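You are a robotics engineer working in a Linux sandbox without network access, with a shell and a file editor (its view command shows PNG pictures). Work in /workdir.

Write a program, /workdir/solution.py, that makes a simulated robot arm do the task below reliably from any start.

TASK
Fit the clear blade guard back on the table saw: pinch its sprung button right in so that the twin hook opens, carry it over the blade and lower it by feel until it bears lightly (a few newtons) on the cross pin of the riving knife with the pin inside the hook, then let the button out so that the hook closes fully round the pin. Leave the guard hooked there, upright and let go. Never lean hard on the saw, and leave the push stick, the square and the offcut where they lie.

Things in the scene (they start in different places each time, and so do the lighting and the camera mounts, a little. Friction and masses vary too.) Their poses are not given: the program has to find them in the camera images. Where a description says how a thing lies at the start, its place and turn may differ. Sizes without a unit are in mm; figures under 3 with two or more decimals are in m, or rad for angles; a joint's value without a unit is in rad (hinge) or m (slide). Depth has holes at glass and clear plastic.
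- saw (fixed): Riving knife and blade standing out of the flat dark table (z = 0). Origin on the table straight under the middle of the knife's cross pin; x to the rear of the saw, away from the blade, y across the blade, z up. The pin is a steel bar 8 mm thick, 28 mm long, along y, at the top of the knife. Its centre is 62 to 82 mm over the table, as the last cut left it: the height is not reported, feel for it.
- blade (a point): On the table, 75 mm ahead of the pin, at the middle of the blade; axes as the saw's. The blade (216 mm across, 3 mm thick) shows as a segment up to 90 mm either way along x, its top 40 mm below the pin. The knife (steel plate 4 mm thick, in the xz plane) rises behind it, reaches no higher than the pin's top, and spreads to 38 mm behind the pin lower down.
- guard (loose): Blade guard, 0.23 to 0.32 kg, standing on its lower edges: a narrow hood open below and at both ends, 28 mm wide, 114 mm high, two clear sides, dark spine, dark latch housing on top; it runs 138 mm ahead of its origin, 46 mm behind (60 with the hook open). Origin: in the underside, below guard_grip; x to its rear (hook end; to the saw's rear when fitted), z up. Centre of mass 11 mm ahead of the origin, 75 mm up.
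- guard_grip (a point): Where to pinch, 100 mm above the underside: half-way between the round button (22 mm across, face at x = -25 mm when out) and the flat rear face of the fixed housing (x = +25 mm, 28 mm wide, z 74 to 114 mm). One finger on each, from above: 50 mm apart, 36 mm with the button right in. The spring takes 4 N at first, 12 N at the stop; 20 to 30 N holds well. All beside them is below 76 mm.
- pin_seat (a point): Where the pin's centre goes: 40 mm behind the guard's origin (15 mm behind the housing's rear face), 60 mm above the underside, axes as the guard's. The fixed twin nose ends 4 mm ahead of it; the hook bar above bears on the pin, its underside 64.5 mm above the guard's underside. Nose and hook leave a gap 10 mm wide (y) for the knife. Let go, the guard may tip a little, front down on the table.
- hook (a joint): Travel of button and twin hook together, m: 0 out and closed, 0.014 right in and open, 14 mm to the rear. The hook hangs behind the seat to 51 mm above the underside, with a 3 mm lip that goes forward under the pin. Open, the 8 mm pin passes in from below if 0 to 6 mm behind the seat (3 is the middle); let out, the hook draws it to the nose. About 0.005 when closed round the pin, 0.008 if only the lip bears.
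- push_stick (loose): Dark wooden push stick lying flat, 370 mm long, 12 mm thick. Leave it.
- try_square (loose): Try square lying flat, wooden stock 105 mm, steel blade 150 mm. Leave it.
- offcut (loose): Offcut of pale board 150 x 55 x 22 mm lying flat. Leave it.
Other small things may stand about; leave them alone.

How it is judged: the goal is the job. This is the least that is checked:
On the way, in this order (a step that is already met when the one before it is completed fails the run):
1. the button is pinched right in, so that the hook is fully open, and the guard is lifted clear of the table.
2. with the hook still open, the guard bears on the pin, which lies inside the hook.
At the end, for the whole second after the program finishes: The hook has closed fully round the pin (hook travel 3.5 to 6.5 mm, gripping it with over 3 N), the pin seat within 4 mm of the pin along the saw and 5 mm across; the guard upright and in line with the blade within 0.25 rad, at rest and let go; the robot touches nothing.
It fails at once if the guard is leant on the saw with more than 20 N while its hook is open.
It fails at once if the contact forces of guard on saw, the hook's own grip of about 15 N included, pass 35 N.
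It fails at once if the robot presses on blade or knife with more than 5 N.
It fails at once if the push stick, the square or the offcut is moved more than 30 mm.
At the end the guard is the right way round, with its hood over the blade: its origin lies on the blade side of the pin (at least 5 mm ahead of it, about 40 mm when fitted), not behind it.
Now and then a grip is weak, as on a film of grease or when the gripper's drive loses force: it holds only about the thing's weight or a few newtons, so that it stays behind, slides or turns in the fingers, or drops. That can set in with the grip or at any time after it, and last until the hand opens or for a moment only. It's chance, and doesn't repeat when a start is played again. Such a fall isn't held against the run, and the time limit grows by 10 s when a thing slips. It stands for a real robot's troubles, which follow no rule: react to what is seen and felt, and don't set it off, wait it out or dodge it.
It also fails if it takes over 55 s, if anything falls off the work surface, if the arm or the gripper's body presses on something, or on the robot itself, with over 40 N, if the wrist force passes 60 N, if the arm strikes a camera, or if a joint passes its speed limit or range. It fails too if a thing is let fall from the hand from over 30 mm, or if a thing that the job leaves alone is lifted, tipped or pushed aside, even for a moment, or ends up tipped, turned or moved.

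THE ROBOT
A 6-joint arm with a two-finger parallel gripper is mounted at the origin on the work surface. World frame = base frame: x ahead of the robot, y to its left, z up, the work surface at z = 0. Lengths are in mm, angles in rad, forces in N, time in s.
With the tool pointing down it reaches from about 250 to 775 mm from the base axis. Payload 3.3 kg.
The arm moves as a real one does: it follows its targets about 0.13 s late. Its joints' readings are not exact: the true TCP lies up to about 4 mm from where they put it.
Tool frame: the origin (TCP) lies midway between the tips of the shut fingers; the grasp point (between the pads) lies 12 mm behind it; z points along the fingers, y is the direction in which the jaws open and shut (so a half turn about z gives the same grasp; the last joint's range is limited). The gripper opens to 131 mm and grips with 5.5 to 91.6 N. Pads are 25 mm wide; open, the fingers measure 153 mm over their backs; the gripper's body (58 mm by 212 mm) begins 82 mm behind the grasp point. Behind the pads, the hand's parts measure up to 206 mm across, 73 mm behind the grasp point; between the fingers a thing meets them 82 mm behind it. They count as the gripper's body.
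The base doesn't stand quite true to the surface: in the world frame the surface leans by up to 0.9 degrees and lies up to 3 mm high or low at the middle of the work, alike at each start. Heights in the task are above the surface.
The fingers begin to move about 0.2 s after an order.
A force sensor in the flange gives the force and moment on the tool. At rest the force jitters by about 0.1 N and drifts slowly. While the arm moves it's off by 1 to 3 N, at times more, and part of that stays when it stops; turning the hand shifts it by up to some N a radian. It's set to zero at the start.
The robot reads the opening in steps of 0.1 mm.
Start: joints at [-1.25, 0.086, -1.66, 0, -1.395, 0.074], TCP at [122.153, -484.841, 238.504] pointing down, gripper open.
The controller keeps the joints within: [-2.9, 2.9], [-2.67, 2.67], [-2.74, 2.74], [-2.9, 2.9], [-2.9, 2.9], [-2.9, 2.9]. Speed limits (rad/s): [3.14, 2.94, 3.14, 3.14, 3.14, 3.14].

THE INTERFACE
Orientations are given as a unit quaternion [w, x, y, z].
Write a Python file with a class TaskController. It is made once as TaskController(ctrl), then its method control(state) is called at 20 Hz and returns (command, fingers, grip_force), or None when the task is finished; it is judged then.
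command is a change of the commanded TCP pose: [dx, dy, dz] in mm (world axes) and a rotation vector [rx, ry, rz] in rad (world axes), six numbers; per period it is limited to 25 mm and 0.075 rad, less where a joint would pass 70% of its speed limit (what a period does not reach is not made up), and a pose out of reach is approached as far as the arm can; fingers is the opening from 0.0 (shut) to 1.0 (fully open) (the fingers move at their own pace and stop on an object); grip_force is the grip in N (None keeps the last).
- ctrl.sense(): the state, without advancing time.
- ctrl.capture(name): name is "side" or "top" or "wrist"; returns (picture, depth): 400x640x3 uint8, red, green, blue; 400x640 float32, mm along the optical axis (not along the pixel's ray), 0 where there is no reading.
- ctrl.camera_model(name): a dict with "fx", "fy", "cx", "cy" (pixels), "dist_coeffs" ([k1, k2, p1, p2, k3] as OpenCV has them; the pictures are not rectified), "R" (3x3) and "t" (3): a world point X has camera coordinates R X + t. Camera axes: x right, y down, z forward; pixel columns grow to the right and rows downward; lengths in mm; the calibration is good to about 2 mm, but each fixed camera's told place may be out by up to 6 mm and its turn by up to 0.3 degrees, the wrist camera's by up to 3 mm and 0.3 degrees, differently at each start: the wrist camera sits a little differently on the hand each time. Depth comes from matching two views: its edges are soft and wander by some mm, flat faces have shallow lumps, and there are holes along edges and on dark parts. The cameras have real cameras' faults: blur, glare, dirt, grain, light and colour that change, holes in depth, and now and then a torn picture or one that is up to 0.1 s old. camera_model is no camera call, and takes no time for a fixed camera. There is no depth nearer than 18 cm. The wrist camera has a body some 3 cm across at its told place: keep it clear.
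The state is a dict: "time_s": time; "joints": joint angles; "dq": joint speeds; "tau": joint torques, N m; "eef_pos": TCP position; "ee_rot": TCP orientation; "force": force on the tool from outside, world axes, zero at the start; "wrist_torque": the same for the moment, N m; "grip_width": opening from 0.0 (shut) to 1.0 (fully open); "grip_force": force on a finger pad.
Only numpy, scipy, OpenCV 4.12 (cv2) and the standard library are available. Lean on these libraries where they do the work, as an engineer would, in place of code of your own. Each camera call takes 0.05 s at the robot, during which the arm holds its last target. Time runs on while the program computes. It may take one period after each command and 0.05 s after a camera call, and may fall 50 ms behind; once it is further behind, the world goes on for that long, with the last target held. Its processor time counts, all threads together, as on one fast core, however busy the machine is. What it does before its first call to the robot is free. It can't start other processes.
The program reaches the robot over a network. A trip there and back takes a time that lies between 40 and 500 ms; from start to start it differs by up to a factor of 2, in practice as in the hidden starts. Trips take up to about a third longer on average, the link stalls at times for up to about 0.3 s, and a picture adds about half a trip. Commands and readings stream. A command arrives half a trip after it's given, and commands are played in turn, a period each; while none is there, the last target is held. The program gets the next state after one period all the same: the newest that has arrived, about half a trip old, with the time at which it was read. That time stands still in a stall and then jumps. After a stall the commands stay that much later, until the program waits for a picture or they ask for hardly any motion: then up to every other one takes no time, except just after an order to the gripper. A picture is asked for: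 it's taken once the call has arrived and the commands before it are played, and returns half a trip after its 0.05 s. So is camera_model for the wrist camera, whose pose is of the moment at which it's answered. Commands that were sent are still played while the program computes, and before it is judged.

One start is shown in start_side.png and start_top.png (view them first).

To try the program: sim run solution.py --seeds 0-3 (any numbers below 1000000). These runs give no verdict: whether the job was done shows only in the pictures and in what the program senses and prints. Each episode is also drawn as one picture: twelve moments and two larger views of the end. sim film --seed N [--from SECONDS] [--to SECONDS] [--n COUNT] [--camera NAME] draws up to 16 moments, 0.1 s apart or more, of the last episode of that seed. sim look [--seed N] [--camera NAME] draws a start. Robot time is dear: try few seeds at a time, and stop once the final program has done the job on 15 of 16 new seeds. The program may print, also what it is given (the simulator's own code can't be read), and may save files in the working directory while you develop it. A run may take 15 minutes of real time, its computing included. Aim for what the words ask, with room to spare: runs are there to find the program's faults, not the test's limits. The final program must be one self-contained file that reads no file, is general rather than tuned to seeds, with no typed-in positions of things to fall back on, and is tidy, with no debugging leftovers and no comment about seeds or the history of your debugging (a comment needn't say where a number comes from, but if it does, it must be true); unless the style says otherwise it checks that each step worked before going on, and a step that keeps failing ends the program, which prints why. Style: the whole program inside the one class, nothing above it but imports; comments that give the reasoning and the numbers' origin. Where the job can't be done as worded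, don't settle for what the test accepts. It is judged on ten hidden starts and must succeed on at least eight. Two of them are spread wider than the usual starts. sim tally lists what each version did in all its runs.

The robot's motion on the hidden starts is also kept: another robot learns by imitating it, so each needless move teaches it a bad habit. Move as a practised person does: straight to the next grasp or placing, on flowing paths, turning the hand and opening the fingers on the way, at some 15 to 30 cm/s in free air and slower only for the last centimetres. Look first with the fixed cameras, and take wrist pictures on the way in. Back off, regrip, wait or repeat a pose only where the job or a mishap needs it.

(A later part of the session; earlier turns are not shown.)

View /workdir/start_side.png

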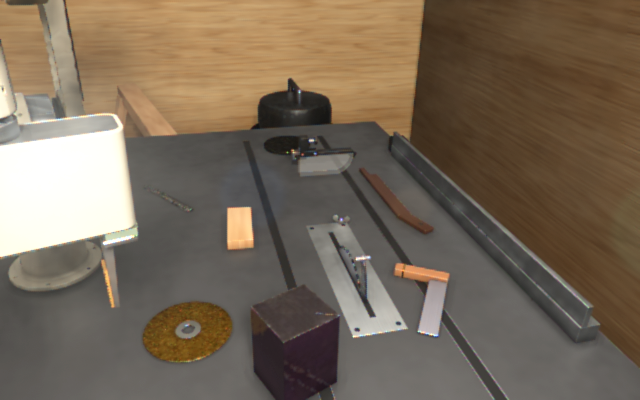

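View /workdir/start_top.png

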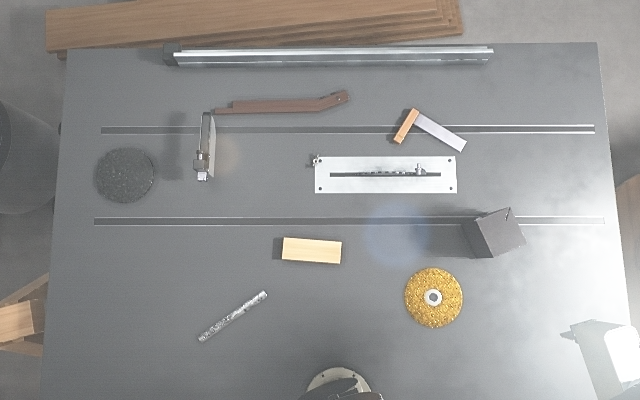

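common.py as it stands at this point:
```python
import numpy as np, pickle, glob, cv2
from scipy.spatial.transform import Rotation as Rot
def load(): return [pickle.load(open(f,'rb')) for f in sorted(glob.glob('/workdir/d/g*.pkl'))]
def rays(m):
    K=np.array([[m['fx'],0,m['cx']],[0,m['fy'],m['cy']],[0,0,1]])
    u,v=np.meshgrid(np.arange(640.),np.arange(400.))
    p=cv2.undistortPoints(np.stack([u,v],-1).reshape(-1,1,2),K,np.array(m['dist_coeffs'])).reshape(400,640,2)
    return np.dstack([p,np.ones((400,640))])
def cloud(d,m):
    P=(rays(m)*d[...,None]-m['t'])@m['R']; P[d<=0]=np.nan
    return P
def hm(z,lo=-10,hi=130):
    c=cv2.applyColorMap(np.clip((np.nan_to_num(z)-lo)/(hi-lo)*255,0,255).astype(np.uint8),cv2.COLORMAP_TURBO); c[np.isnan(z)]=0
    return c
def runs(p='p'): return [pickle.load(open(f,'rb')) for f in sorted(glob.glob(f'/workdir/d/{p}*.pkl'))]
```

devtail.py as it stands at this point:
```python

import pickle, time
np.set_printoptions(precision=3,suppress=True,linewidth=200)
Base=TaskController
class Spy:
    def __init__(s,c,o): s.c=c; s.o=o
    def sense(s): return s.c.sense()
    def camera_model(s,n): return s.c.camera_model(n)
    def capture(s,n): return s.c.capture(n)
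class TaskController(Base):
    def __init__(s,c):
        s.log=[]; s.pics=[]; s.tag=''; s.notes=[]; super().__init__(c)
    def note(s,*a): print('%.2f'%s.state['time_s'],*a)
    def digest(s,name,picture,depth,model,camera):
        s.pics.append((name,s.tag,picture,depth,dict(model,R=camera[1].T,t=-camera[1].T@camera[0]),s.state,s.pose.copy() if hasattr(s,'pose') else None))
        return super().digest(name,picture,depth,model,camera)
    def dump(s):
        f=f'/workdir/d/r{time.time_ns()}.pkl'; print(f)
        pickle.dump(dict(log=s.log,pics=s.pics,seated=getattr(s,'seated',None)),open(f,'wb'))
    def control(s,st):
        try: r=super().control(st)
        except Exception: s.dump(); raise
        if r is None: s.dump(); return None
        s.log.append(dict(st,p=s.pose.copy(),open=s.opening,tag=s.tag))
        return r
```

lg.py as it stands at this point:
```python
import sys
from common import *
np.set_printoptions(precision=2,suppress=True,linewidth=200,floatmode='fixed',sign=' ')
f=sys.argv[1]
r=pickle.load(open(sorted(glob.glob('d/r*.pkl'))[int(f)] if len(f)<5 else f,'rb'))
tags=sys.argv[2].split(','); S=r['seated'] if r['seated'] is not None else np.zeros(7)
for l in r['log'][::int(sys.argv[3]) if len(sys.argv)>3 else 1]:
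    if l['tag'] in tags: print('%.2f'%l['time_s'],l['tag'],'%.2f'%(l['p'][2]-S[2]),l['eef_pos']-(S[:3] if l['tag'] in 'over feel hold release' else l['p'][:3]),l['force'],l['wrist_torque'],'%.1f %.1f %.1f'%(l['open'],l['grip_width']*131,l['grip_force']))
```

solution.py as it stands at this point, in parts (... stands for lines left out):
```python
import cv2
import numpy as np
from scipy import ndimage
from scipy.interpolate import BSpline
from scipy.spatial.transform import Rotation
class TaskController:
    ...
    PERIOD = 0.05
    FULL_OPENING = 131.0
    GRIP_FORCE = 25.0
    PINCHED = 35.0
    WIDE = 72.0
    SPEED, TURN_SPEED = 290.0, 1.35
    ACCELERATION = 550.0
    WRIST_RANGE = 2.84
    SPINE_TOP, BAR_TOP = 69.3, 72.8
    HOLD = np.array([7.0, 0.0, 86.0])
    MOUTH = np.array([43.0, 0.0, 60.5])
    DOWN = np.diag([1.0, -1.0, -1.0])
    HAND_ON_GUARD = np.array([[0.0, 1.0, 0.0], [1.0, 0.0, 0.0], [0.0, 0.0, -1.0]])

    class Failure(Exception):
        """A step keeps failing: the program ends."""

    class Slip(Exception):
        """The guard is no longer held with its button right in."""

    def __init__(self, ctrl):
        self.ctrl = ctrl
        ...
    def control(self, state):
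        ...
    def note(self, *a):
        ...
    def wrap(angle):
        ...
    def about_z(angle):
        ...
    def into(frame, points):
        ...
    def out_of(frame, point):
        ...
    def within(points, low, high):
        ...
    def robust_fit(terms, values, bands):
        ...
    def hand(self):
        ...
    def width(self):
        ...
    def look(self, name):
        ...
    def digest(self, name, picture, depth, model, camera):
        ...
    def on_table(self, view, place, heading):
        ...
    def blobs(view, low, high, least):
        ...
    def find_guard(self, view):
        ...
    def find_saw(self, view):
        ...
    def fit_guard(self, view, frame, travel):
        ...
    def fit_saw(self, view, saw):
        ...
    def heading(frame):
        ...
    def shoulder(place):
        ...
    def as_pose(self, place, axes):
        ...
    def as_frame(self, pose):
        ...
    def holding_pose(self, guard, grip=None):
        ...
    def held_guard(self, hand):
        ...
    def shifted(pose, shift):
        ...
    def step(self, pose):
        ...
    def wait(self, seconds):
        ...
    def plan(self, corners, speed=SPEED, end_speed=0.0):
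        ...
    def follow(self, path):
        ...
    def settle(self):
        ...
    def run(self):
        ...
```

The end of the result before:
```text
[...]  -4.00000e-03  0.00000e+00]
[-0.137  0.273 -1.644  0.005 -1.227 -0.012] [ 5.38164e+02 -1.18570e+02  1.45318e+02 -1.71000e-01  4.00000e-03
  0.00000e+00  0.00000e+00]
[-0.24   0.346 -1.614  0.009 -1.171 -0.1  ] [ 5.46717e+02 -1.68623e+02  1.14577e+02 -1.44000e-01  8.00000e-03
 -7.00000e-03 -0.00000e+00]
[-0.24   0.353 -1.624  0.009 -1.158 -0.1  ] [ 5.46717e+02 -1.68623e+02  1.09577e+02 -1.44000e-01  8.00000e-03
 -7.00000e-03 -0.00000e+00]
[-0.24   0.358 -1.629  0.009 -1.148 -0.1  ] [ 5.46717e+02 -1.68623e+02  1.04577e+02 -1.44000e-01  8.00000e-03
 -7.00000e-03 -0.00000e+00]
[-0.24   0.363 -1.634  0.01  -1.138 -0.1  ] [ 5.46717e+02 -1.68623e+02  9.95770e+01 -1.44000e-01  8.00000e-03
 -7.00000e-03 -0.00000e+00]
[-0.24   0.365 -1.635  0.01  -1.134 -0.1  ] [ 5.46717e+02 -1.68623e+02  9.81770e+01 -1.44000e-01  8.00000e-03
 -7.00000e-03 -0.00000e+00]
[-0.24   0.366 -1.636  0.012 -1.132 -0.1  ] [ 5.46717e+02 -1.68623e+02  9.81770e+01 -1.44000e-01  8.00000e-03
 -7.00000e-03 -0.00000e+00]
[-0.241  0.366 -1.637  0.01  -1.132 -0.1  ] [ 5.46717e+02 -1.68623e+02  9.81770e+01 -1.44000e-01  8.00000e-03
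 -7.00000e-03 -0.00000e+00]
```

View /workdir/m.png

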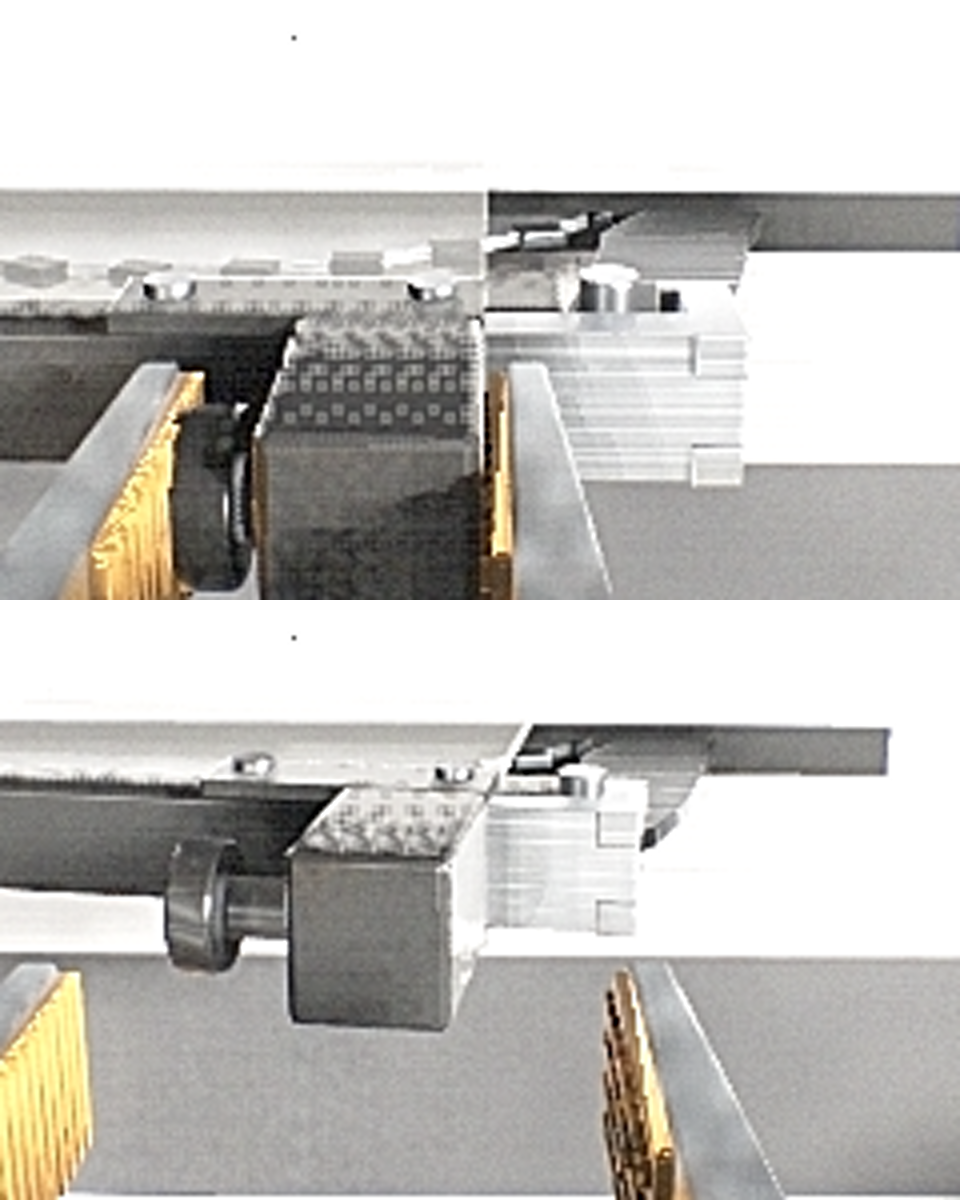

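```bash
cd /workdir; cat > solution.py <<'E'
import cv2
import numpy as np
from scipy import ndimage
from scipy.interpolate import BSpline
from scipy.spatial import cKDTree
from scipy.spatial.transform import Rotation


class TaskController:
    """Hooks the blade guard on the riving knife's pin. Lengths in mm, angles in rad.

    The fixed cameras find guard and saw to about a centimetre. A wrist picture on the way in
    places the pinch. A second one, just short of the saw, shows the held guard and the pin
    together, so the errors of camera mount and arm cancel. The height is then found by feel.
    Shapes are taken from depth, which the changing light hardly affects.

    The job is a generator that yields one arm command per period. A frame is (origin, 3x3 axes)
    in the world. A pose of the hand is (x, y, z, yaw, lean as a rotation vector), so that a path
    can turn the long way round where the last joint's range demands it.
    """

    PERIOD = 0.05
    FULL_OPENING = 131.0
    GRIP_FORCE = 26.0       # "20 to 30 N holds well"
    PINCHED = 35.0          # opening read with the button right in: 36 less the pads' give
    WIDE = 74.0             # 12 clear of the button and of the housing
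    SPEED = 290.0
    ACCELERATION = 550.0
    TURN_SPEED = 1.35       # the controller allows 1.5 rad/s
    WRIST_RANGE = 2.83      # the last joint's 2.9, less room to correct the heading
    STIFFNESS = 6.5         # N per mm commanded beyond a contact, measured on the pin

    # In the guard's frame.
    SPINE_TOP, BAR_TOP = 69.3, 72.8         # measured in wrist depth pictures
    PINCH = np.array([7.0, 0.0, 98.0])      # between the pads with the button in, 2 below its axis
    SEAT = np.array([40.0, 0.0, 60.0])
    MOUTH = np.array([43.0, 0.0, 60.5])     # pin mid-way in the open hook and touching the bar
    CARRY_HEIGHT = 62.0                     # of the underside; the blade stands up to 42 high

    DOWN = np.diag([1.0, -1.0, -1.0])
    # The hand's y points to the guard's rear: with the saw's rear to the robot's right, that
    # leaves the last joint in the middle of its range at the pin.
    HAND_ON_GUARD = np.array([[0.0, 1.0, 0.0], [1.0, 0.0, 0.0], [0.0, 0.0, -1.0]])

    class Failure(Exception):
        """A step keeps failing: the program ends."""

    class Mishap(Exception):
        """A step went wrong: see where the guard is and go on from there."""

    def __init__(self, ctrl):
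        self.ctrl = ctrl
        self.rays = {}
        self.opening = self.FULL_OPENING
        self.job = self.run()

    def control(self, state):
        self.state = state
        try:
            command = next(self.job)
        except StopIteration:
            return None
        except self.Failure as why:
            print("Stopped:", why)
            return None
        return command, self.opening / self.FULL_OPENING, self.GRIP_FORCE

    # ------------------------------------------------------------------ the job

    def run(self):
        guard = self.survey()
        for _ in range(6):
            try:
                if guard is None:
                    guard = yield from self.recover()
                if guard is not None:
                    yield from self.take(guard)
                pin = yield from self.carry_to_saw()
                yield from self.lower_onto(pin)
                yield from self.let_go()
                self.check_hooked(pin)
                print("The guard is hooked on the pin.")
                return
            except self.Mishap as why:
                print("Mishap:", why)
                guard = None
        raise self.Failure("the guard is not fitted after six attempts")

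    def survey(self):
        """Finds guard, saw and whatever else stands about with the fixed cameras."""
        model = self.wrist_model = self.ctrl.camera_model("wrist")
        hand = self.hand()
        self.mount = self.into(hand, -model["R"].T @ model["t"]), hand[1].T @ model["R"].T
        self.pose = self.as_pose(*hand)
        self.stride = np.zeros(7)

        above = self.look("top")
        guard, self.saw = self.find_standing(above), self.find_saw(above)
        for name in ("side", "top", "side", "top"):
            if guard is None or self.saw is None:
                view = self.look(name)
                guard, self.saw = guard or self.find_standing(view), self.saw or self.find_saw(view)
        if guard is None or self.saw is None:
            raise self.Failure("the cameras do not show the " + ("saw" if guard else "guard"))

        # Smoothed, the top camera's table stays below 7; what is over 200 is the robot.
        height = above["height"]
        raised = (cv2.blur(height, (3, 3)) > 7) & (height > 5) & (height < 200)
        things = np.column_stack([above["points"][raised][:, :2], height[raised]])
        local = self.into(guard, things)
        self.clutter = things[(abs(local[:, 0] + 46) > 115) | (abs(local[:, 1]) > 32)]
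        self.table = above["table"]
        self.last_seen = guard[0]
        return guard

    def take(self, guard):
        """Pinches the guard from above, first standing it up or turning it if it has to be."""
        for _ in range(3):
            usable = self.upright(guard) and self.wrist_turn(guard, self.grasp()) < self.WRIST_RANGE
            if usable:
                self.grip = self.grasp()
            elif self.upright(guard):
                self.grip = self.grasp(reverse=True)
            else:
                # Leaning half-way towards the upper side, the hand clears the table both
                # before and after the quarter turn that stands the guard up.
                lean = -np.sign(guard[1][2, 1]) * np.pi / 4
                self.grip = min((self.grasp(reverse, lean) for reverse in (False, True)),
                                key=lambda grip: self.wrist_turn(guard, grip))
            guard = yield from self.approach(guard)
            yield from self.pinch(guard)
            if usable:
                return
            guard = yield from self.put_down(self.usable_heading(guard))
        raise self.Failure("the guard cannot be brought into a usable position")

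    def approach(self, guard):
        """Goes over the guard, opening the fingers on the way, and measures it from there."""
        self.opening = self.WIDE
        if not self.upright(guard):
            return guard
        # At 62 above the pinch the housing is beyond the wrist camera's least range.
        hover = self.shifted(self.holding_pose(guard), [0, 0, 62])
        for aside in (0.0, 0.0, 20.0):
            yield from self.go(self.sweep(self.shifted(hover, aside * guard[1][:, 0])))
            view = self.look("wrist")
            seen = self.fit_guard(view, self.find_standing(view) or guard, travel=0.0)
            if seen is not None:
                self.table, self.last_seen = view["table"], seen[0]
                flat = self.on_table(self.table, self.out_of(seen, [0, 0, 70]), self.heading(seen))
                standing = seen[1][2, 2] > np.cos(0.07) and seen[0][2] - flat[0][2] < 4
                return flat if standing else seen
        raise self.Mishap("the guard is not where it was seen")

    def pinch(self, guard):
        """Comes down round the latch and presses the button right in."""
        pinched = self.holding_pose(guard)
        around = self.shifted(pinched, -self.PINCH[0] * guard[1][:, 0])
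        back = -self.as_frame(around)[1][:, 2]
        if not self.upright(guard):
            yield from self.go(self.sweep(self.shifted(around, 80 * back)))
        yield from self.follow([self.shifted(around, 48 * back), self.shifted(around, 30 * back), around], 150)
        # The housing is to stay put, so the hand moves half as far as the button goes in.
        for opening in (66, 60, 54, 50, 47, 44, 41, 38, 35):
            self.opening = opening
            yield self.step(around + (pinched - around) * np.clip((50 - opening) / 15, 0, 1))
        self.opening = 20.0
        if not (yield from self.wait_for(lambda: self.firm() and self.state["grip_force"] > 18, 1.2)):
            yield from self.let_go()
            raise self.Mishap("the button did not go right in")

    def carry_to_saw(self):
        """Carries the guard to just short of the pin; returns the pin's frame as seen from there."""
        # Stopping short and to one side, away from the wrist camera, leaves pin and blade in
        # view past the hook and the clear side. The other places are for a spoilt picture.
        for short, aside in ((45, 18), (45, 18), (62, 24), (40, 32)):
            place = self.out_of(self.saw, [-self.MOUTH[0] - short, -aside, 0.0])
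            yield from self.carry(self.on_table(self.table, place, self.heading(self.saw)), self.CARRY_HEIGHT)
            yield from self.settle(2.5)
            view = self.look("wrist")
            self.check_grip()
            if not self.measure_grip(view):
                continue
            if not self.grip_is_sound():
                raise self.Mishap("the guard has shifted too far in the fingers")
            pin = self.fit_pin(view)
            if pin is not None:
                self.table = view["table"]
                self.saw = self.on_table(self.table, pin[0], self.heading(pin))
                return pin
        raise self.Mishap("the wrist camera does not show both guard and pin")

    def lower_onto(self, pin):
        """Lowers the open hook over the pin until the bar bears on it."""
        # Front 0.008 up: with the pin at its lowest the hood has only 1.5 to the table.
        axes = pin[1] @ Rotation.from_rotvec([0.0, 0.008, 0.0]).as_matrix()
        seated = self.holding_pose((pin[0] - axes @ self.MOUTH, axes))
        # In line by 26 up, before the hood reaches the blade (20) and the lip the pin (13.5).
        path = [self.shifted(seated, [0, 0, up]) for up in (36, 26, 17)]
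        yield from self.follow(path, 100, end_speed=6.0, watch=True)
        touch = yield from self.feel_down(seated[2], watch=True)
        if touch is None or touch > seated[2] + 4.5:
            raise self.Mishap("the pin was not felt" if touch is None else "the guard touched too early")

    def let_go(self):
        """Lets the button out and lifts the hand clear."""
        # Slowly while the hook closes; the front finger then eases the tipping guard down.
        for opening in np.r_[np.arange(self.PINCHED + 1, 52, 1.2), np.arange(52, 83, 3.0)]:
            self.opening = max(opening, self.opening)
            yield self.step(self.pose)
        if not (yield from self.wait_for(lambda: self.width() > 60, 1.5)):
            raise self.Failure("the fingers do not open")
        back = -self.as_frame(self.pose)[1][:, 2]
        yield from self.follow([self.shifted(self.pose, 62 * back)], 160)
        yield from self.settle()

    def check_hooked(self, pin):
        """Checks in a wrist picture that the guard hangs on the pin with its hook closed."""
        for _ in range(3):
            view = self.look("wrist")
            for tip in (0.06, 0.15):
                axes = pin[1] @ Rotation.from_rotvec([0.0, -tip, 0.0]).as_matrix()
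                guard = self.fit_guard(view, (pin[0] - axes @ self.SEAT, axes), travel=5.0)
                if guard is None:
                    continue
                # The fit goes by the hook's end, so a hook caught on its lip shows as 3 along x.
                miss = self.into(guard, pin[0]) - self.SEAT
                turn = Rotation.from_matrix(pin[1].T @ guard[1]).as_rotvec()
                if np.all(abs(miss) < [2.5, 5.0, 4.0]) and np.all(abs(turn) < 0.25):
                    return
        raise self.Mishap("the guard is not seen hooked on the pin")

    # ------------------------------------------------------------------ mishaps

    def recover(self):
        """Returns the guard's frame for a new pinch, or None if it is still held well."""
        for _ in range(4):
            yield self.step(self.pose + 0.6 * self.stride)
        if self.holding():
            yield from self.leave_pin()
            yield from self.settle()
        if self.holding():
            seen = self.measure_grip(self.look("wrist"))
            if seen and self.firm() and self.grip_is_sound():
                return None
            if self.holding():
                heading = self.usable_heading(self.held_guard(self.hand()))
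                # Unseen, the guard may hang lower by as much as the pads overlap the button.
                return (yield from self.put_down(heading, doubt=0.0 if seen else 25.0))
        return (yield from self.search())

    def search(self):
        """Looks for the guard from here back to where it was last seen standing."""
        self.opening = self.WIDE
        yield from self.wait_for(lambda: self.width() > 55, 1.0)
        start = self.pose.copy()
        start[2], start[4:] = 230.0, 0.0
        for share in (0.0, 0.0, 0.5, 1.0):
            spot = start.copy()
            spot[:2] += share * (self.last_seen[:2] - start[:2])
            yield from self.go([spot])
            view = self.look("wrist")
            guard = self.find_standing(view) or self.find_lying(view)
            if guard is not None:
                self.table, self.last_seen = view["table"], guard[0]
                return guard
        raise self.Failure("the guard is lost, or lies so that it cannot be picked up")

    def put_down(self, heading, doubt=0.0):
        """Stands the held guard on the nearest free patch of table and lets go."""
        here = self.held_guard(self.as_frame(self.pose))[0][:2]
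        grid = np.mgrid[-240:241:20, -240:241:20].reshape(2, -1).T
        for place in here + grid[np.argsort(np.hypot(*grid.T))]:
            spot = self.on_table(self.table, place, heading)
            if place[0] > 250 and 380 < np.hypot(*place) < 680 and self.tallest_under(spot, 22) <= 0:
                break
        else:
            raise self.Failure("there is no free place to stand the guard")
        # A weak grip is the usual reason for being here, so only a lost guard interrupts.
        yield from self.carry(spot, 8.0 + doubt, watch=False)
        if not self.holding():
            raise self.Mishap("the guard has dropped")
        self.last_seen = spot[0]
        if (yield from self.feel_down(self.holding_pose(spot)[2], watch=False)) is None:
            raise self.Mishap("the table was not felt")
        yield from self.let_go()
        return spot

    def leave_pin(self):
        """If the hook is over the pin, draws it off slowly: fast moves stray by a few mm."""
        guard = self.held_guard(self.as_frame(self.pose))
        mouth = self.into(self.saw, self.out_of(guard, self.MOUTH))
        if np.hypot(*mouth[:2]) < 20 and mouth[2] < 102:
            clear = self.shifted(self.pose, 22 * guard[1][:, 2])
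            yield from self.follow([clear], 25)

    def usable_heading(self, guard):
        """The heading nearest the guard's at which the usual pinch is well within the wrist's range."""
        middle = self.shoulder(guard[0]) - np.pi / 2
        return middle + np.clip(self.wrap(self.heading(guard) - middle), -2.5, 2.5)

    # ------------------------------------------------------------------ the grip

    def grasp(self, reverse=False, lean=0.0):
        """The hand's frame within the guard's; the TCP lies 12 beyond the grasp point."""
        axes = Rotation.from_euler("zx", [np.pi * reverse, lean]).as_matrix() @ self.HAND_ON_GUARD
        # A leaning pad's corner reaches 17 sideways, the table under a lying guard is at 14.
        return self.PINCH + 12 * axes[:, 2] + [0.0, -6.5 * np.sign(lean), 2.0 * abs(np.sign(lean))], axes

    def holding_pose(self, guard, grip=None):
        place, axes = grip or self.grip
        return self.as_pose(self.out_of(guard, place), guard[1] @ axes)

    def held_guard(self, hand):
        axes = hand[1] @ self.grip[1].T
        return hand[0] - axes @ self.grip[0], axes

    def wrist_turn(self, guard, grip):
        pose = self.holding_pose(guard, grip)
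        return abs(self.shoulder(pose) - pose[3])

    def width(self):
        return self.state["grip_width"] * self.FULL_OPENING

    def firm(self):
        return abs(self.width() - self.PINCHED) < 1.5

    def holding(self):
        return self.opening < self.PINCHED and 30 < self.width() < 56

    def check_grip(self):
        if not self.firm():
            raise self.Mishap("the grip has let the button out" if self.holding() else "the guard has dropped")

    def measure_grip(self, view):
        """Updates where the guard sits in the hand; False if the picture does not show it."""
        hand = self.hand()
        travel = np.clip(14.0 + self.PINCHED - self.width(), 0.0, 14.0)
        guard = self.fit_guard(view, self.held_guard(hand), travel)
        if guard is not None:
            self.grip = self.into(guard, hand[0]), guard[1].T @ hand[1]
        return guard is not None

    def grip_is_sound(self):
        """Whether the pads still lie flat and cover half of the 22 wide button."""
        place, axes = self.grasp()
        turn = Rotation.from_matrix(self.grip[1] @ axes.T).as_rotvec()
        return np.all(abs(self.grip[0] - place) < [5, 10, 14]) and np.all(abs(turn) < [0.3, 0.08, 0.08])

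    # ------------------------------------------------------------------ moving

    def carry(self, target, height, watch=True):
        """Takes the held guard to `height` above the frame `target`, over all that is in the way."""
        yield from self.leave_pin()
        goal = self.shifted(self.holding_pose(target), [0, 0, height])
        span = goal - self.pose
        guard = self.held_guard(self.as_frame(self.pose))
        if np.linalg.norm(span[:3]) < 1:
            return
        tallest = max(self.tallest_under(self.held_guard(self.as_frame(self.pose + share * span)), 15)
                      for share in np.linspace(0, 1, 16))
        if not self.upright(guard):
            tallest += 20
        level = max(goal[2], goal[2] - height + tallest + 16, self.pose[2])
        # Straight up first, so that a guard which stays behind is not dragged over.
        corners = [self.pose + share * span for share in (0.0, 0.0, min(0.4, 45 / np.linalg.norm(span[:3])), 1.0)]
        for corner in corners:
            corner[2] = level
        corners[0][2] = 0.6 * level + 0.4 * self.pose[2]
        if level > goal[2] + 1:
            corners.append(goal)
        yield from self.follow(corners, watch=watch)

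    def tallest_under(self, guard, margin):
        """How high the guard's underside must be to clear the things beneath it."""
        along, across, height = self.into(((*guard[0][:2], 0.0), self.about_z(self.heading(guard))), self.clutter).T
        under = (abs(across) < 14 + margin) & (along > -138 - margin) & (along < 60 + margin)
        # Behind the clear sides, which end at 25, only the hook hangs, 51 higher.
        return np.max((height - 51 * (along > 25 + margin))[under], initial=0.0)

    def feel_down(self, expected, watch):
        """Lowers until the guard bears lightly; returns the hand's height then, or None."""
        forces = []
        while self.pose[2] > expected - 4.5:
            if watch:
                self.check_grip()
            force, height = self.state["force"][2], self.state["eef_pos"][2]
            # The sensor's zero wanders with the arm's motion, so the last second is the zero.
            zero = np.median(forces[-20:] or [force])
            slow = self.pose[2] < expected + 2.0
            if force - zero > (1.3 if slow else 2.2):
                # The arm is still catching up: take back what would press with over 4 N.
                yield self.step(self.shifted(self.pose, [0, 0, max(0.0, height - self.pose[2] - 1.0)]))
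                pressing = []
                for _ in range(6):
                    yield self.step(self.pose)
                    pressing.append(self.state["force"][2] - zero)
                if np.mean(pressing[-3:]) > 1.5:
                    return height
                continue
            forces.append(force)
            # Force is felt some 0.4 s late, so speed sets the overshoot. Never leading the arm
            # by more than 3 keeps it under 20 N even if the link stalls.
            lead = max(0.0, 3.0 - (height - self.pose[2]))
            yield self.step(self.shifted(self.pose, [0, 0, -min(lead, (1.8 if slow else 6.5) * self.PERIOD)]))
            if len(forces) > 300:
                break
        return None

    def sweep(self, goal):
        """Corners of a path for the empty hand: bowed round the base and staying high."""
        via = (goal + self.pose) / 2
        via[:2] *= max(1.0, min(np.hypot(*goal[:2]), np.hypot(*self.pose[:2])) / np.hypot(*via[:2]))
        via[2] = max(goal[2], self.pose[2])
        return [via, goal]

    def go(self, corners):
        if np.linalg.norm(corners[-1] - self.pose) > 0.01:
            yield from self.follow(corners)
            yield from self.settle()

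    def follow(self, corners, speed=SPEED, end_speed=0.0, watch=False):
        """Moves along a spline that rounds the corners, within the speeds and the acceleration."""
        corners = np.array([self.pose, *corners])
        degree = min(2, len(corners) - 1)
        knots = np.r_[np.zeros(degree), np.linspace(0, 1, len(corners) - degree + 1), np.ones(degree)]
        curve = BSpline(knots, corners, degree)(np.linspace(0, 1, 240))
        steps = np.diff(curve, axis=0)
        length = np.maximum(np.linalg.norm(steps[:, :3], axis=1),
                            np.linalg.norm(steps[:, 3:], axis=1) * speed / self.TURN_SPEED) + 1e-6
        along = np.r_[0.0, np.cumsum(length)]
        bend = np.linalg.norm(np.diff(steps[:, :3] / length[:, None], axis=0), axis=1) / length[1:]
        limit = np.r_[0.0, np.minimum(speed ** 2, self.ACCELERATION / (bend + 1e-9)), end_speed ** 2]
        pace = np.sqrt((limit + 2 * self.ACCELERATION * abs(along - along[:, None])).min(axis=1))
        clock = np.r_[0.0, np.cumsum(2 * length / (pace[1:] + pace[:-1]))]
        for tick in np.linspace(0, clock[-1], int(clock[-1] / self.PERIOD) + 2)[1:]:
            if watch:
                self.check_grip()
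            yield self.step(np.array([np.interp(tick, clock, column) for column in curve.T]))

    def settle(self, within=7.0):
        """Lets the arm catch up, so that a picture and the pose read with it agree."""
        def there():
            gap = self.as_pose(*self.hand()) - self.pose
            return np.hypot(*gap[:2]) < within and abs(gap[2]) < 7 and np.linalg.norm(gap[3:]) < 0.04
        if not (yield from self.wait_for(there, 1.2)):
            # The controller does not make up what it could not reach: go on from the true pose.
            self.pose = self.as_pose(*self.hand())

    def wait_for(self, condition, seconds):
        for _ in range(round(seconds / self.PERIOD)):
            if condition():
                return True
            yield self.step(self.pose)
        return condition()

    def step(self, pose):
        """The command that takes the commanded pose to `pose`."""
        turn = Rotation.from_matrix(self.as_frame(pose)[1] @ self.as_frame(self.pose)[1].T)
        self.stride, self.pose = pose - self.pose, pose
        return np.r_[self.stride[:3], turn.as_rotvec()]

    # ------------------------------------------------------------------ seeing

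    def look(self, name):
        picture, depth = self.ctrl.capture(name)
        self.state = self.ctrl.sense()
        if name == "wrist":
            hand = self.hand()
            model, camera = self.wrist_model, (self.out_of(hand, self.mount[0]), hand[1] @ self.mount[1])
        else:
            model = self.ctrl.camera_model(name)
            camera = -model["R"].T @ model["t"], model["R"].T
        return self.digest(name, picture, depth, model, camera)

    def digest(self, name, picture, depth, model, camera):
        """World points and their heights over the table, as fitted in the same picture."""
        if name not in self.rays:
            matrix = np.array([[model["fx"], 0, model["cx"]], [0, model["fy"], model["cy"]], [0, 0, 1]])
            pixels = np.indices(depth.shape, np.float32)[::-1].reshape(2, -1).T
            flat = cv2.undistortPoints(pixels[:, None].copy(), matrix, np.array(model["dist_coeffs"]))
            self.rays[name] = np.dstack([flat.reshape(*depth.shape, 2), np.ones_like(depth)])
        points = (self.rays[name] * depth[..., None]) @ camera[1].T + camera[0]
        reach = np.hypot(points[..., 0], points[..., 1])
        valid = (depth > 0) & (reach > 180) & (reach < 950)
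        low = points[::4, ::4][valid[::4, ::4] & (abs(points[::4, ::4, 2]) < 25)]
        table, _ = self.robust_fit(low[:, :2], low[:, 2], (12, 8, 5, 4))
        height = np.where(valid, points[..., 2] - points[..., :2] @ table[:2] - table[2], 0.0)
        return dict(points=points, height=height, table=table, model=model, camera=camera, picture=picture)

    @staticmethod
    def blobs(view, low, high, least):
        """Plan positions and heights of each connected patch between two heights."""
        mask = (view["height"] > low) & (view["height"] < high)
        labels, _ = ndimage.label(cv2.dilate(mask.astype(np.uint8), np.ones((3, 3), np.uint8)))
        for number, box in enumerate(ndimage.find_objects(labels), 1):
            own = (labels[box] == number) & mask[box]
            if own.sum() >= least:
                yield view["points"][box][own][:, :2], view["height"][box][own]

    def find_standing(self, view):
        """Rough frame of the guard: a narrow ridge some 184 long, the housing at its rear."""
        for plan, height in self.blobs(view, 50, 140, 120):
            top = np.percentile(height, 97)
            spine, housing = plan[abs(height - top + 45) < 14], plan[height > top - 11]
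            if top < 100 or len(spine) < 60:
                continue
            middle = spine.mean(axis=0)
            spread, axes = np.linalg.eigh(np.cov(spine.T))
            rear = axes[:, 1] * np.sign((housing.mean(axis=0) - middle) @ axes[:, 1])
            front, back = np.percentile((plan - middle) @ rear, [1, 99])
            if spread[0] < 13 ** 2 and 140 < back - front < 225:
                face = np.percentile((housing - middle) @ rear, 96)
                place, axes = self.on_table(view["table"], middle + (face - 24) * rear, np.arctan2(*rear[::-1]))
                return place + [0.0, 0.0, max(0.0, top - 115)], axes
        return None

    def find_lying(self, view):
        """Frame of a guard fallen on its side: a new, thin ridge with the housing sticking out."""
        known = cKDTree(self.clutter[:, :2])
        for plan, height in self.blobs(view, 17, 60, 800):
            new = known.query(plan, distance_upper_bound=10)[0] > 10
            plan, height = plan[new], height[new]
            if len(plan) < 800:
                continue
            # Seen along the spine, the most points fall within its 10 of thickness.
            angles = np.arange(0, np.pi, 0.01)
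            middle = plan.mean(axis=0)
            across = (plan[::3] - middle) @ [-np.sin(angles), np.cos(angles)]
            counts = np.array([np.histogram(column, 120, (-60, 60))[0] for column in across.T], float)
            turn, offset = np.unravel_index(ndimage.uniform_filter1d(counts, 10).argmax(), counts.shape)
            rear, up = self.about_z(angles[turn])[:2, :2].T
            middle = middle + (offset - 60) * up
            out = (plan - middle) @ up
            up = up * np.sign(out[abs(out) > 22].sum())
            housing = abs((plan - middle) @ up - 36) < 12
            if housing.sum() < 150:
                continue
            rear = rear * np.sign((plan[housing].mean(axis=0) - middle) @ rear)
            front, face = np.percentile((plan - middle) @ rear, 1), np.percentile((plan[housing] - middle) @ rear, 97)
            top = np.percentile((plan[housing] - middle) @ up, 97)
            if 135 < face - front < 185 and abs(top - 47) < 7:
                place, _ = self.on_table(view["table"], middle + (face - 24.5) * rear - 64.5 * up, 0.0)
                place[2] += np.percentile(height[housing], 70) - 14
                rear, up = np.r_[rear, 0.0], np.r_[up, 0.0]
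                return place, np.column_stack([rear, np.cross(up, rear), up])
        return None

    def find_saw(self, view):
        """Rough frame of the saw: a small head at the pin's height, at the end of the dark slot.

        From afar the thin blade hardly shows in depth, so its slot in the bright insert gives the
        direction: lines from the head are tried for being darker than the table 16 to both sides.
        """
        model, best = view["model"], (8.0, None)
        grey = cv2.GaussianBlur(view["picture"].mean(axis=2, dtype=np.float32), (0, 0), 0.8)
        turn, side, along, across = np.meshgrid(
            np.arange(-np.pi, np.pi, 0.025), np.arange(-9.0, 10, 3), np.arange(-210.0, -10, 10),
            [-16.0, 0.0, 16.0], indexing="ij", sparse=True)
        offset = np.stack([along * np.cos(turn) - (side + across) * np.sin(turn),
                           along * np.sin(turn) + (side + across) * np.cos(turn)], -1)
        for plan, height in self.blobs(view, 38, 400, 8):
            top = np.percentile(height, 95)
            head = plan[height > top - 15]
            if not 45 < top < 100 or np.ptp(head, axis=0).max() > 70:
                continue
            pin = np.median(head, axis=0)
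            ground = pin + offset
            ground = np.concatenate([ground, ground @ view["table"][:2, None] + view["table"][2]], -1)
            seen = self.into(view["camera"], ground)
            shade = ndimage.map_coordinates(
                grey, [model["fy"] * seen[..., 1] / seen[..., 2] + model["cy"],
                       model["fx"] * seen[..., 0] / seen[..., 2] + model["cx"]], order=1, mode="nearest")
            contrast = np.sort(np.minimum(shade[..., 0], shade[..., 2]) - shade[..., 1], axis=2)
            score = contrast[..., 2:-2].mean(axis=2)
            if score.max() > best[0]:
                best = score.max(), self.on_table(view["table"], pin, turn.flat[score.max(axis=1).argmax()])
        return best[1]

    def fit_guard(self, view, frame, travel):
        """Refines the guard's frame in a wrist picture, or returns None.

        The tops of spine and hook bar form one strip about 21 wide: its plane gives height and
        tilt, its middle line the heading, and the bar's end the place along the guard.
        """
        cloud = view["points"][view["height"] > 25]
        end = 46.0 + travel
        for slack, bands in ((14.0, (14, 8, 4, 2)), (5.0, (5, 3, 2))):
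            local = self.into(frame, cloud)
            reach = np.array([0.0, 11 + slack, 2 * slack])
            spine = self.within(local, [-120, 0, 69] - reach, [-42, 11 + slack, 69 + slack])
            bar = self.within(local, [end - 18, 0, 73] - reach, [end + slack, 11 + slack, 73 + slack])
            if len(spine) < 400 or len(bar) < 100:
                return None
            strip = np.vstack([spine, bar - [0.0, 0.0, self.BAR_TOP - self.SPINE_TOP]])
            top = strip[self.robust_fit(strip[:, :2], strip[:, 2], bands)[1]]
            cuts = [top[abs(top[:, 0] - x) < 5] for x in (*range(-115, -40, 10), end - 13, end - 7)]
            sides = np.array([[cut[:, 0].mean(), *np.percentile(cut[:, 1], [3, 97])]
                              for cut in cuts if len(cut) > 30]).reshape(-1, 3)
            sides = sides[abs(sides[:, 2] - sides[:, 1] - 19.5) < 3.5]
            if len(sides) < 4 or np.ptp(sides[:, 0]) < 90:
                return None
            line = np.polyfit(sides[:, 0], sides[:, 1:].mean(axis=1), 1)
            aside = top[:, 1] - np.polyval(line, top[:, 0])
            # Depth rounds the strip's edges off, so the plane is taken from its middle.
            plane, _ = self.robust_fit(top[abs(aside) < 7, :2], top[abs(aside) < 7, 2], bands)
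            rows = [top[(top[:, 0] > 0) & (abs(aside - y) < 1), 0] for y in range(-8, 9, 2)]
            ends = [row.max() for row in rows if len(row) > 5]
            if len(ends) < 4:
                return None
            x = np.median(ends)
            y = np.polyval(line, x)
            turn = Rotation.from_rotvec([plane[1], -plane[0], line[0]]).as_matrix()
            origin = [x, y, plane @ [x, y, 1.0]] - turn @ [end, 0.0, self.SPINE_TOP]
            frame = self.out_of(frame, origin), frame[1] @ turn
        return frame

    def fit_pin(self, view):
        """Frame at the pin's centre with the saw's axes, from a wrist picture, or None."""
        height = view["height"].astype(np.float32)
        square = np.ones((3, 3), np.uint8)
        # Soft edges trail false points from the held guard and from each outline to the table.
        seen = (height > 7) & (cv2.dilate(height, square, iterations=3) < 95)
        smooth = cv2.morphologyEx(height, cv2.MORPH_GRADIENT, square) < 14
        saw = self.on_table(view["table"], self.saw[0], self.heading(self.saw))

        # The faces of blade and knife towards the camera lie 1.5 and 2 from the middle plane.
        faces = self.within(self.into(saw, view["points"][seen & smooth]), [-165, -25, 0], [50, 25, 48])
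        if (faces[:, 0] < -40).sum() < 100:
            return None
        line, on_face = self.robust_fit(faces[:, 0], faces[:, 1], (20, 8, 4, 2, 1.2))
        if on_face.sum() < 150 or np.ptp(faces[on_face, 0]) < 70:
            return None
        facing = np.sign(self.into(saw, view["camera"][0])[1])
        saw = self.out_of(saw, [0.0, line[1] - 1.7 * facing, 0.0]), saw[1] @ self.about_z(line[0])

        # The pin's two stubs stand out from the knife.
        stubs = self.within(self.into(saw, view["points"][seen]), [-25, -18, 52], [25, 18, 95])
        stubs = stubs[abs(stubs[:, 1]) > 5.5]
        if len(stubs) < 60:
            return None
        stubs = stubs[abs(stubs[:, 2] - np.percentile(stubs[:, 2], 80)) < 4]
        stubs = stubs[abs(stubs[:, 0] - np.median(stubs[:, 0])) < 6]
        if len(stubs) < 50 or np.ptp(stubs[:, 1]) < 20 or abs(np.percentile(stubs[:, 1], [2, 98]).mean()) > 3:
            return None
        # The crest that the camera sees lies 2 nearer than the axis (found by touching the pin).
        crest = stubs.mean(axis=0) * [1, 0, 1]
        sight = (self.into(saw, view["camera"][0]) - crest) * [1, 0, 1]
        return self.out_of(saw, crest - 2.0 * sight / np.linalg.norm(sight)), saw[1]

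    # ------------------------------------------------------------------ geometry

    def hand(self):
        turn = Rotation.from_quat(self.state["ee_rot"], scalar_first=True)
        return np.array(self.state["eef_pos"]), turn.as_matrix()

    def as_pose(self, place, axes):
        """The pose whose yaw is within half a turn of the first joint's angle, as the wrist needs."""
        shoulder = self.shoulder(place)
        yaw = shoulder + self.wrap(np.arctan2(axes[0, 1], -axes[1, 1]) - shoulder)
        lean = Rotation.from_matrix(self.about_z(-yaw) @ axes @ self.DOWN).as_rotvec()
        return np.array([*place, yaw, *lean])

    def as_frame(self, pose):
        return pose[:3], self.about_z(pose[3]) @ Rotation.from_rotvec(pose[4:]).as_matrix() @ self.DOWN

    def on_table(self, table, place, heading):
        """A frame standing square on the table, given as z = table @ (x, y, 1)."""
        lean = Rotation.from_rotvec([table[1], -table[0], 0.0]).as_matrix()
        return np.array([*place[:2], table @ [*place[:2], 1.0]]), lean @ self.about_z(heading)

    @staticmethod
    def shoulder(place):
        """The first joint's angle; the start pose shows the hand 37 beside the arm's plane."""
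        return np.arctan2(place[1], place[0]) + np.arcsin(37.0 / np.hypot(place[0], place[1]))

    @staticmethod
    def shifted(pose, shift):
        return pose + np.r_[shift, np.zeros(4)]

    @staticmethod
    def heading(frame):
        return np.arctan2(frame[1][1, 0], frame[1][0, 0])

    @staticmethod
    def upright(frame):
        return frame[1][2, 2] > 0.7

    @staticmethod
    def wrap(angle):
        return (angle + np.pi) % (2 * np.pi) - np.pi

    @staticmethod
    def about_z(angle):
        return Rotation.from_rotvec([0.0, 0.0, angle]).as_matrix()

    @staticmethod
    def into(frame, points):
        return (points - frame[0]) @ frame[1]

    @staticmethod
    def out_of(frame, point):
        return frame[0] + frame[1] @ point

    @staticmethod
    def within(points, low, high):
        return points[np.all((points > low) & (points < high), axis=1)]

    @staticmethod
    def robust_fit(terms, values, bands):
        """Linear fit, constant last, to the values within ever narrower bands; and which those are."""
        terms = np.column_stack([terms, np.ones(len(values))])
        rest = values - np.median(values)
        for band in bands:
            near = abs(rest) < band
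            fit = np.linalg.lstsq(terms[near], values[near], rcond=None)[0]
            rest = values - terms @ fit
        return fit, abs(rest) < bands[-1]
E
cat > devtail.py <<'E'

import pickle, time
np.set_printoptions(precision=3,suppress=True,linewidth=200)
Base=TaskController
class TaskController(Base):
    def __init__(s,c):
        s.log=[]; s.pics=[]; s.seated=None; super().__init__(c)
    def note(s,*a): print('%.2f'%s.state['time_s'],*a)
    @property
    def tag(s):
        g=s.job; n=[]
        while g is not None: n.append(g.gi_code.co_name); g=g.gi_yieldfrom
        return '/'.join(dict.fromkeys(n[1:]))
    def digest(s,name,picture,depth,model,camera):
        s.pics.append((name,s.log[-1]['tag'] if s.log else '',picture,depth,dict(model,R=camera[1].T,t=-camera[1].T@camera[0]),s.state,s.pose.copy()))
        return super().digest(name,picture,depth,model,camera)
    def survey(s):
        g=super().survey(); p=s.holding_pose(g,s.grasp()); s.note('guard',g[0],'j6 %.2f'%(s.shoulder(p)-p[3]),'saw',s.saw[0],'%.2f'%s.heading(s.saw),len(s.clutter),len(s.pics)); return g
    def measure_grip(s,v):
        r=super().measure_grip(v); p,a=s.grasp(); s.note('grip',r,s.grip[0]-p,Rotation.from_matrix(s.grip[1]@a.T).as_rotvec()); return r
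    def fit_pin(s,v):
        r=super().fit_pin(v)
        s.pin=r
        if r is None: s.note('no pin')
        else: s.note('pin h %.1f'%(r[0][2]-v['table']@[*r[0][:2],1]),'vs coarse',(r[0]-s.saw[0])[:2],'%.3f'%(s.heading(r)-s.heading(s.saw)))
        return r
    def fit_guard(s,v,f,travel):
        r=super().fit_guard(v,f,travel)
        if r is None: s.note('no guard fit',travel)
        elif travel==5.0: s.note('hooked miss',s.into(r,s.pin[0])-s.SEAT,Rotation.from_matrix(s.pin[1].T@r[1]).as_rotvec())
        return r
    def feel_down(s,e,watch):
        s.seated=s.pose.copy(); s.seated[2]=e; n=len(s.log)
        r=yield from super().feel_down(e,watch)
        F=np.array([l['force'][2] for l in s.log[n:]]); z=np.median(F[-30:-10])
        s.note('touch',None if r is None else round(r-e,2),'peak %.1f end %.1f dur %.1f'%(F.max()-z,F[-3:].mean()-z,len(F)*.05)); return r
    def let_go(s):
        n=len(s.log); yield from super().let_go()
        L=s.log[n:]; y=s.hand()[1][:,1]; f=np.array([l['force']@y for l in L]); f-=f[:3].mean(); w=np.array([l['grip_width']*131 for l in L])
        i=np.argmax(abs(f)>4.5); s.note('release jump %.1f at w %.1f'%(f[i],w[i]),'maxF %.1f'%abs(f).max())
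    def dump(s):
        f=f'/workdir/d/r{time.time_ns()}.pkl'; print(f)
        pickle.dump(dict(log=s.log,pics=s.pics,seated=s.seated,clutter=getattr(s,'clutter',None)),open(f,'wb'))
    def control(s,st):
        try: r=super().control(st)
        except Exception: s.dump(); raise
        if r is None: s.dump(); return None
        s.log.append(dict(st,p=s.pose.copy(),open=s.opening,tag=s.tag))
        return r
E
cat > lg.py <<'E'
import sys
from common import *
np.set_printoptions(precision=2,suppress=True,linewidth=220,floatmode='fixed',sign=' ')
f=sys.argv[1]
r=pickle.load(open(glob.glob(f'd/r*{f}.pkl')[0],'rb'))
t0,t1=float(sys.argv[2]),float(sys.argv[3])
for l in r['log'][::int(sys.argv[4]) if len(sys.argv)>4 else 1]:
    if t0<=l['time_s']<=t1: print('%.2f'%l['time_s'],l['tag'][-28:],l['p'][:4],l['eef_pos']-l['p'][:3],l['force'],'%.1f %.1f %.1f'%(l['open'],l['grip_width']*131,l['grip_force']))
E
cat solution.py devtail.py > dev.py; sim run dev.py --seeds 1-6 | grep -v drawn
```

```text
seed 1: ran (18.71 s, 0.13 s of it while the program computed)
  peaks (forces smoothed over 0.04 s; joint_speed as a share of its limit): {'wrist_N': 9.02, 'joint_speed': 0.57}
  printed:
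    0.29 guard [520.332 321.801  -4.246] j6 1.99 saw [ 529.379 -118.943   -8.447] -1.42 12339 1
    9.12 grip True [ 3.005  1.86  -2.368] [-0.007 -0.004 -0.001]
    9.12 pin h 69.0 vs coarse [ 1.168 -8.468] -0.019
    14.89 touch -0.08 peak 5.0 end 4.6 dur 4.7
    17.09 release jump -5.0 at w 37.8 maxF 7.5
    17.32 hooked miss [2.159 0.36  0.574] [ 0.007 -0.058 -0.003]
    The guard is hooked on the pin.
    /workdir/d/r1799214814320422831.pkl
seed 2: ran (18.68 s, 0.13 s of it while the program computed)
  peaks (forces smoothed over 0.04 s; joint_speed as a share of its limit): {'wrist_N': 8.9, 'joint_speed': 0.57}
  printed:
    0.42 guard [433.322 184.721   1.458] j6 2.66 saw [ 507.081 -199.232   -0.627] -1.72 12411 1
    9.06 grip True [ 0.184  1.606 -1.468] [ 0.004 -0.     0.002]
    9.06 pin h 74.9 vs coarse [-2.701 -2.333] 0.022
    14.88 touch -0.24 peak 5.5 end 5.1 dur 4.8
    17.03 release jump -8.2 at w 38.9 maxF 8.2
    17.32 hooked miss [ 1.385 -0.035  0.691] [-0.006 -0.105 -0.005]
    The guard is hooked on the pin.
    /workdir/d/r1799214814241789035.pkl
seed 3: ran (18.44 s, 0.13 s of it while the program computed)
  peaks (forces smoothed over 0.04 s; joint_speed as a share of its limit): {'wrist_N': 9.5, 'joint_speed': 0.27}
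  printed:
    0.25 guard [556.34  283.535  -0.487] j6 -1.36 saw [ 484.803 -211.278   -0.578] -1.57 12404 1
    8.93 grip True [ 0.452  0.026 -1.732] [-0.005  0.003  0.007]
    8.93 pin h 64.9 vs coarse [3.695 2.541] 0.019
    14.47 touch -0.19 peak 4.5 end 4.0 dur 4.5
    16.88 release jump -7.0 at w 37.7 maxF 7.2
    17.09 hooked miss [2.446 0.573 1.133] [-0.009 -0.023 -0.004]
    The guard is hooked on the pin.
    /workdir/d/r1799214814407072793.pkl
seed 4: ran (20.06 s, 0.14 s of it while the program computed)
  peaks (forces smoothed over 0.04 s; joint_speed as a share of its limit): {'wrist_N': 7.57, 'joint_speed': 0.33}
  printed:
    0.28 guard [481.303 353.786  -3.021] j6 -2.50 saw [ 568.02  -173.681   -6.106] -1.72 11834 1
    10.74 grip True [ 0.347 -0.273 -1.179] [ 0.001  0.002 -0.005]
    10.74 pin h 75.0 vs coarse [ 7.501 -4.405] 0.021
    16.36 touch 0.12 peak 3.9 end 3.5 dur 4.5
    18.45 release jump -6.7 at w 40.9 maxF 6.9
    18.70 hooked miss [1.493 0.973 0.441] [ 0.003 -0.107 -0.005]
    The guard is hooked on the pin.
    /workdir/d/r1799214814239564974.pkl
seed 5: ran (17.47 s, 0.07 s of it while the program computed)
  peaks (forces smoothed over 0.04 s; joint_speed as a share of its limit): {'wrist_N': 7.81, 'joint_speed': 0.21}
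  printed:
    0.38 guard [633.807 125.985  -6.066] j6 -0.41 saw [ 558.079 -144.607   -7.422] -1.64 11721 1
    7.80 grip True [-0.191 -0.989 -0.774] [-0.003  0.002  0.002]
    7.80 pin h 63.9 vs coarse [ 5.37  -1.527] 0.009
    13.80 touch -0.64 peak 4.1 end 3.8 dur 5.0
    15.89 release jump -6.2 at w 40.7 maxF 6.7
    16.13 hooked miss [1.382 1.024 0.232] [-0.003 -0.018 -0.012]
    The guard is hooked on the pin.
    /workdir/d/r1799214826791929472.pkl
seed 6: ran (19.27 s, 0.06 s of it while the program computed)
  peaks (forces smoothed over 0.04 s; joint_speed as a share of its limit): {'wrist_N': 8.7, 'joint_speed': 0.33}
  printed:
    0.29 guard [564.08  233.782  -4.265] j6 -1.86 saw [ 532.543 -196.387   -5.163] -1.62 12283 1
    9.37 grip True [ 0.127 -0.564 -1.251] [0.004 0.001 0.   ]
    9.37 pin h 82.7 vs coarse [ 1.541 -0.441] 0.005
    15.44 touch -0.65 peak 5.8 end 5.7 dur 5.2
    17.68 release jump -4.8 at w 39.0 maxF 7.5
    17.92 hooked miss [1.533 0.68  1.13 ] [ 0.006 -0.17  -0.   ]
    The guard is hooked on the pin.
    /workdir/d/r1799214827741669151.pkl
6 run
```

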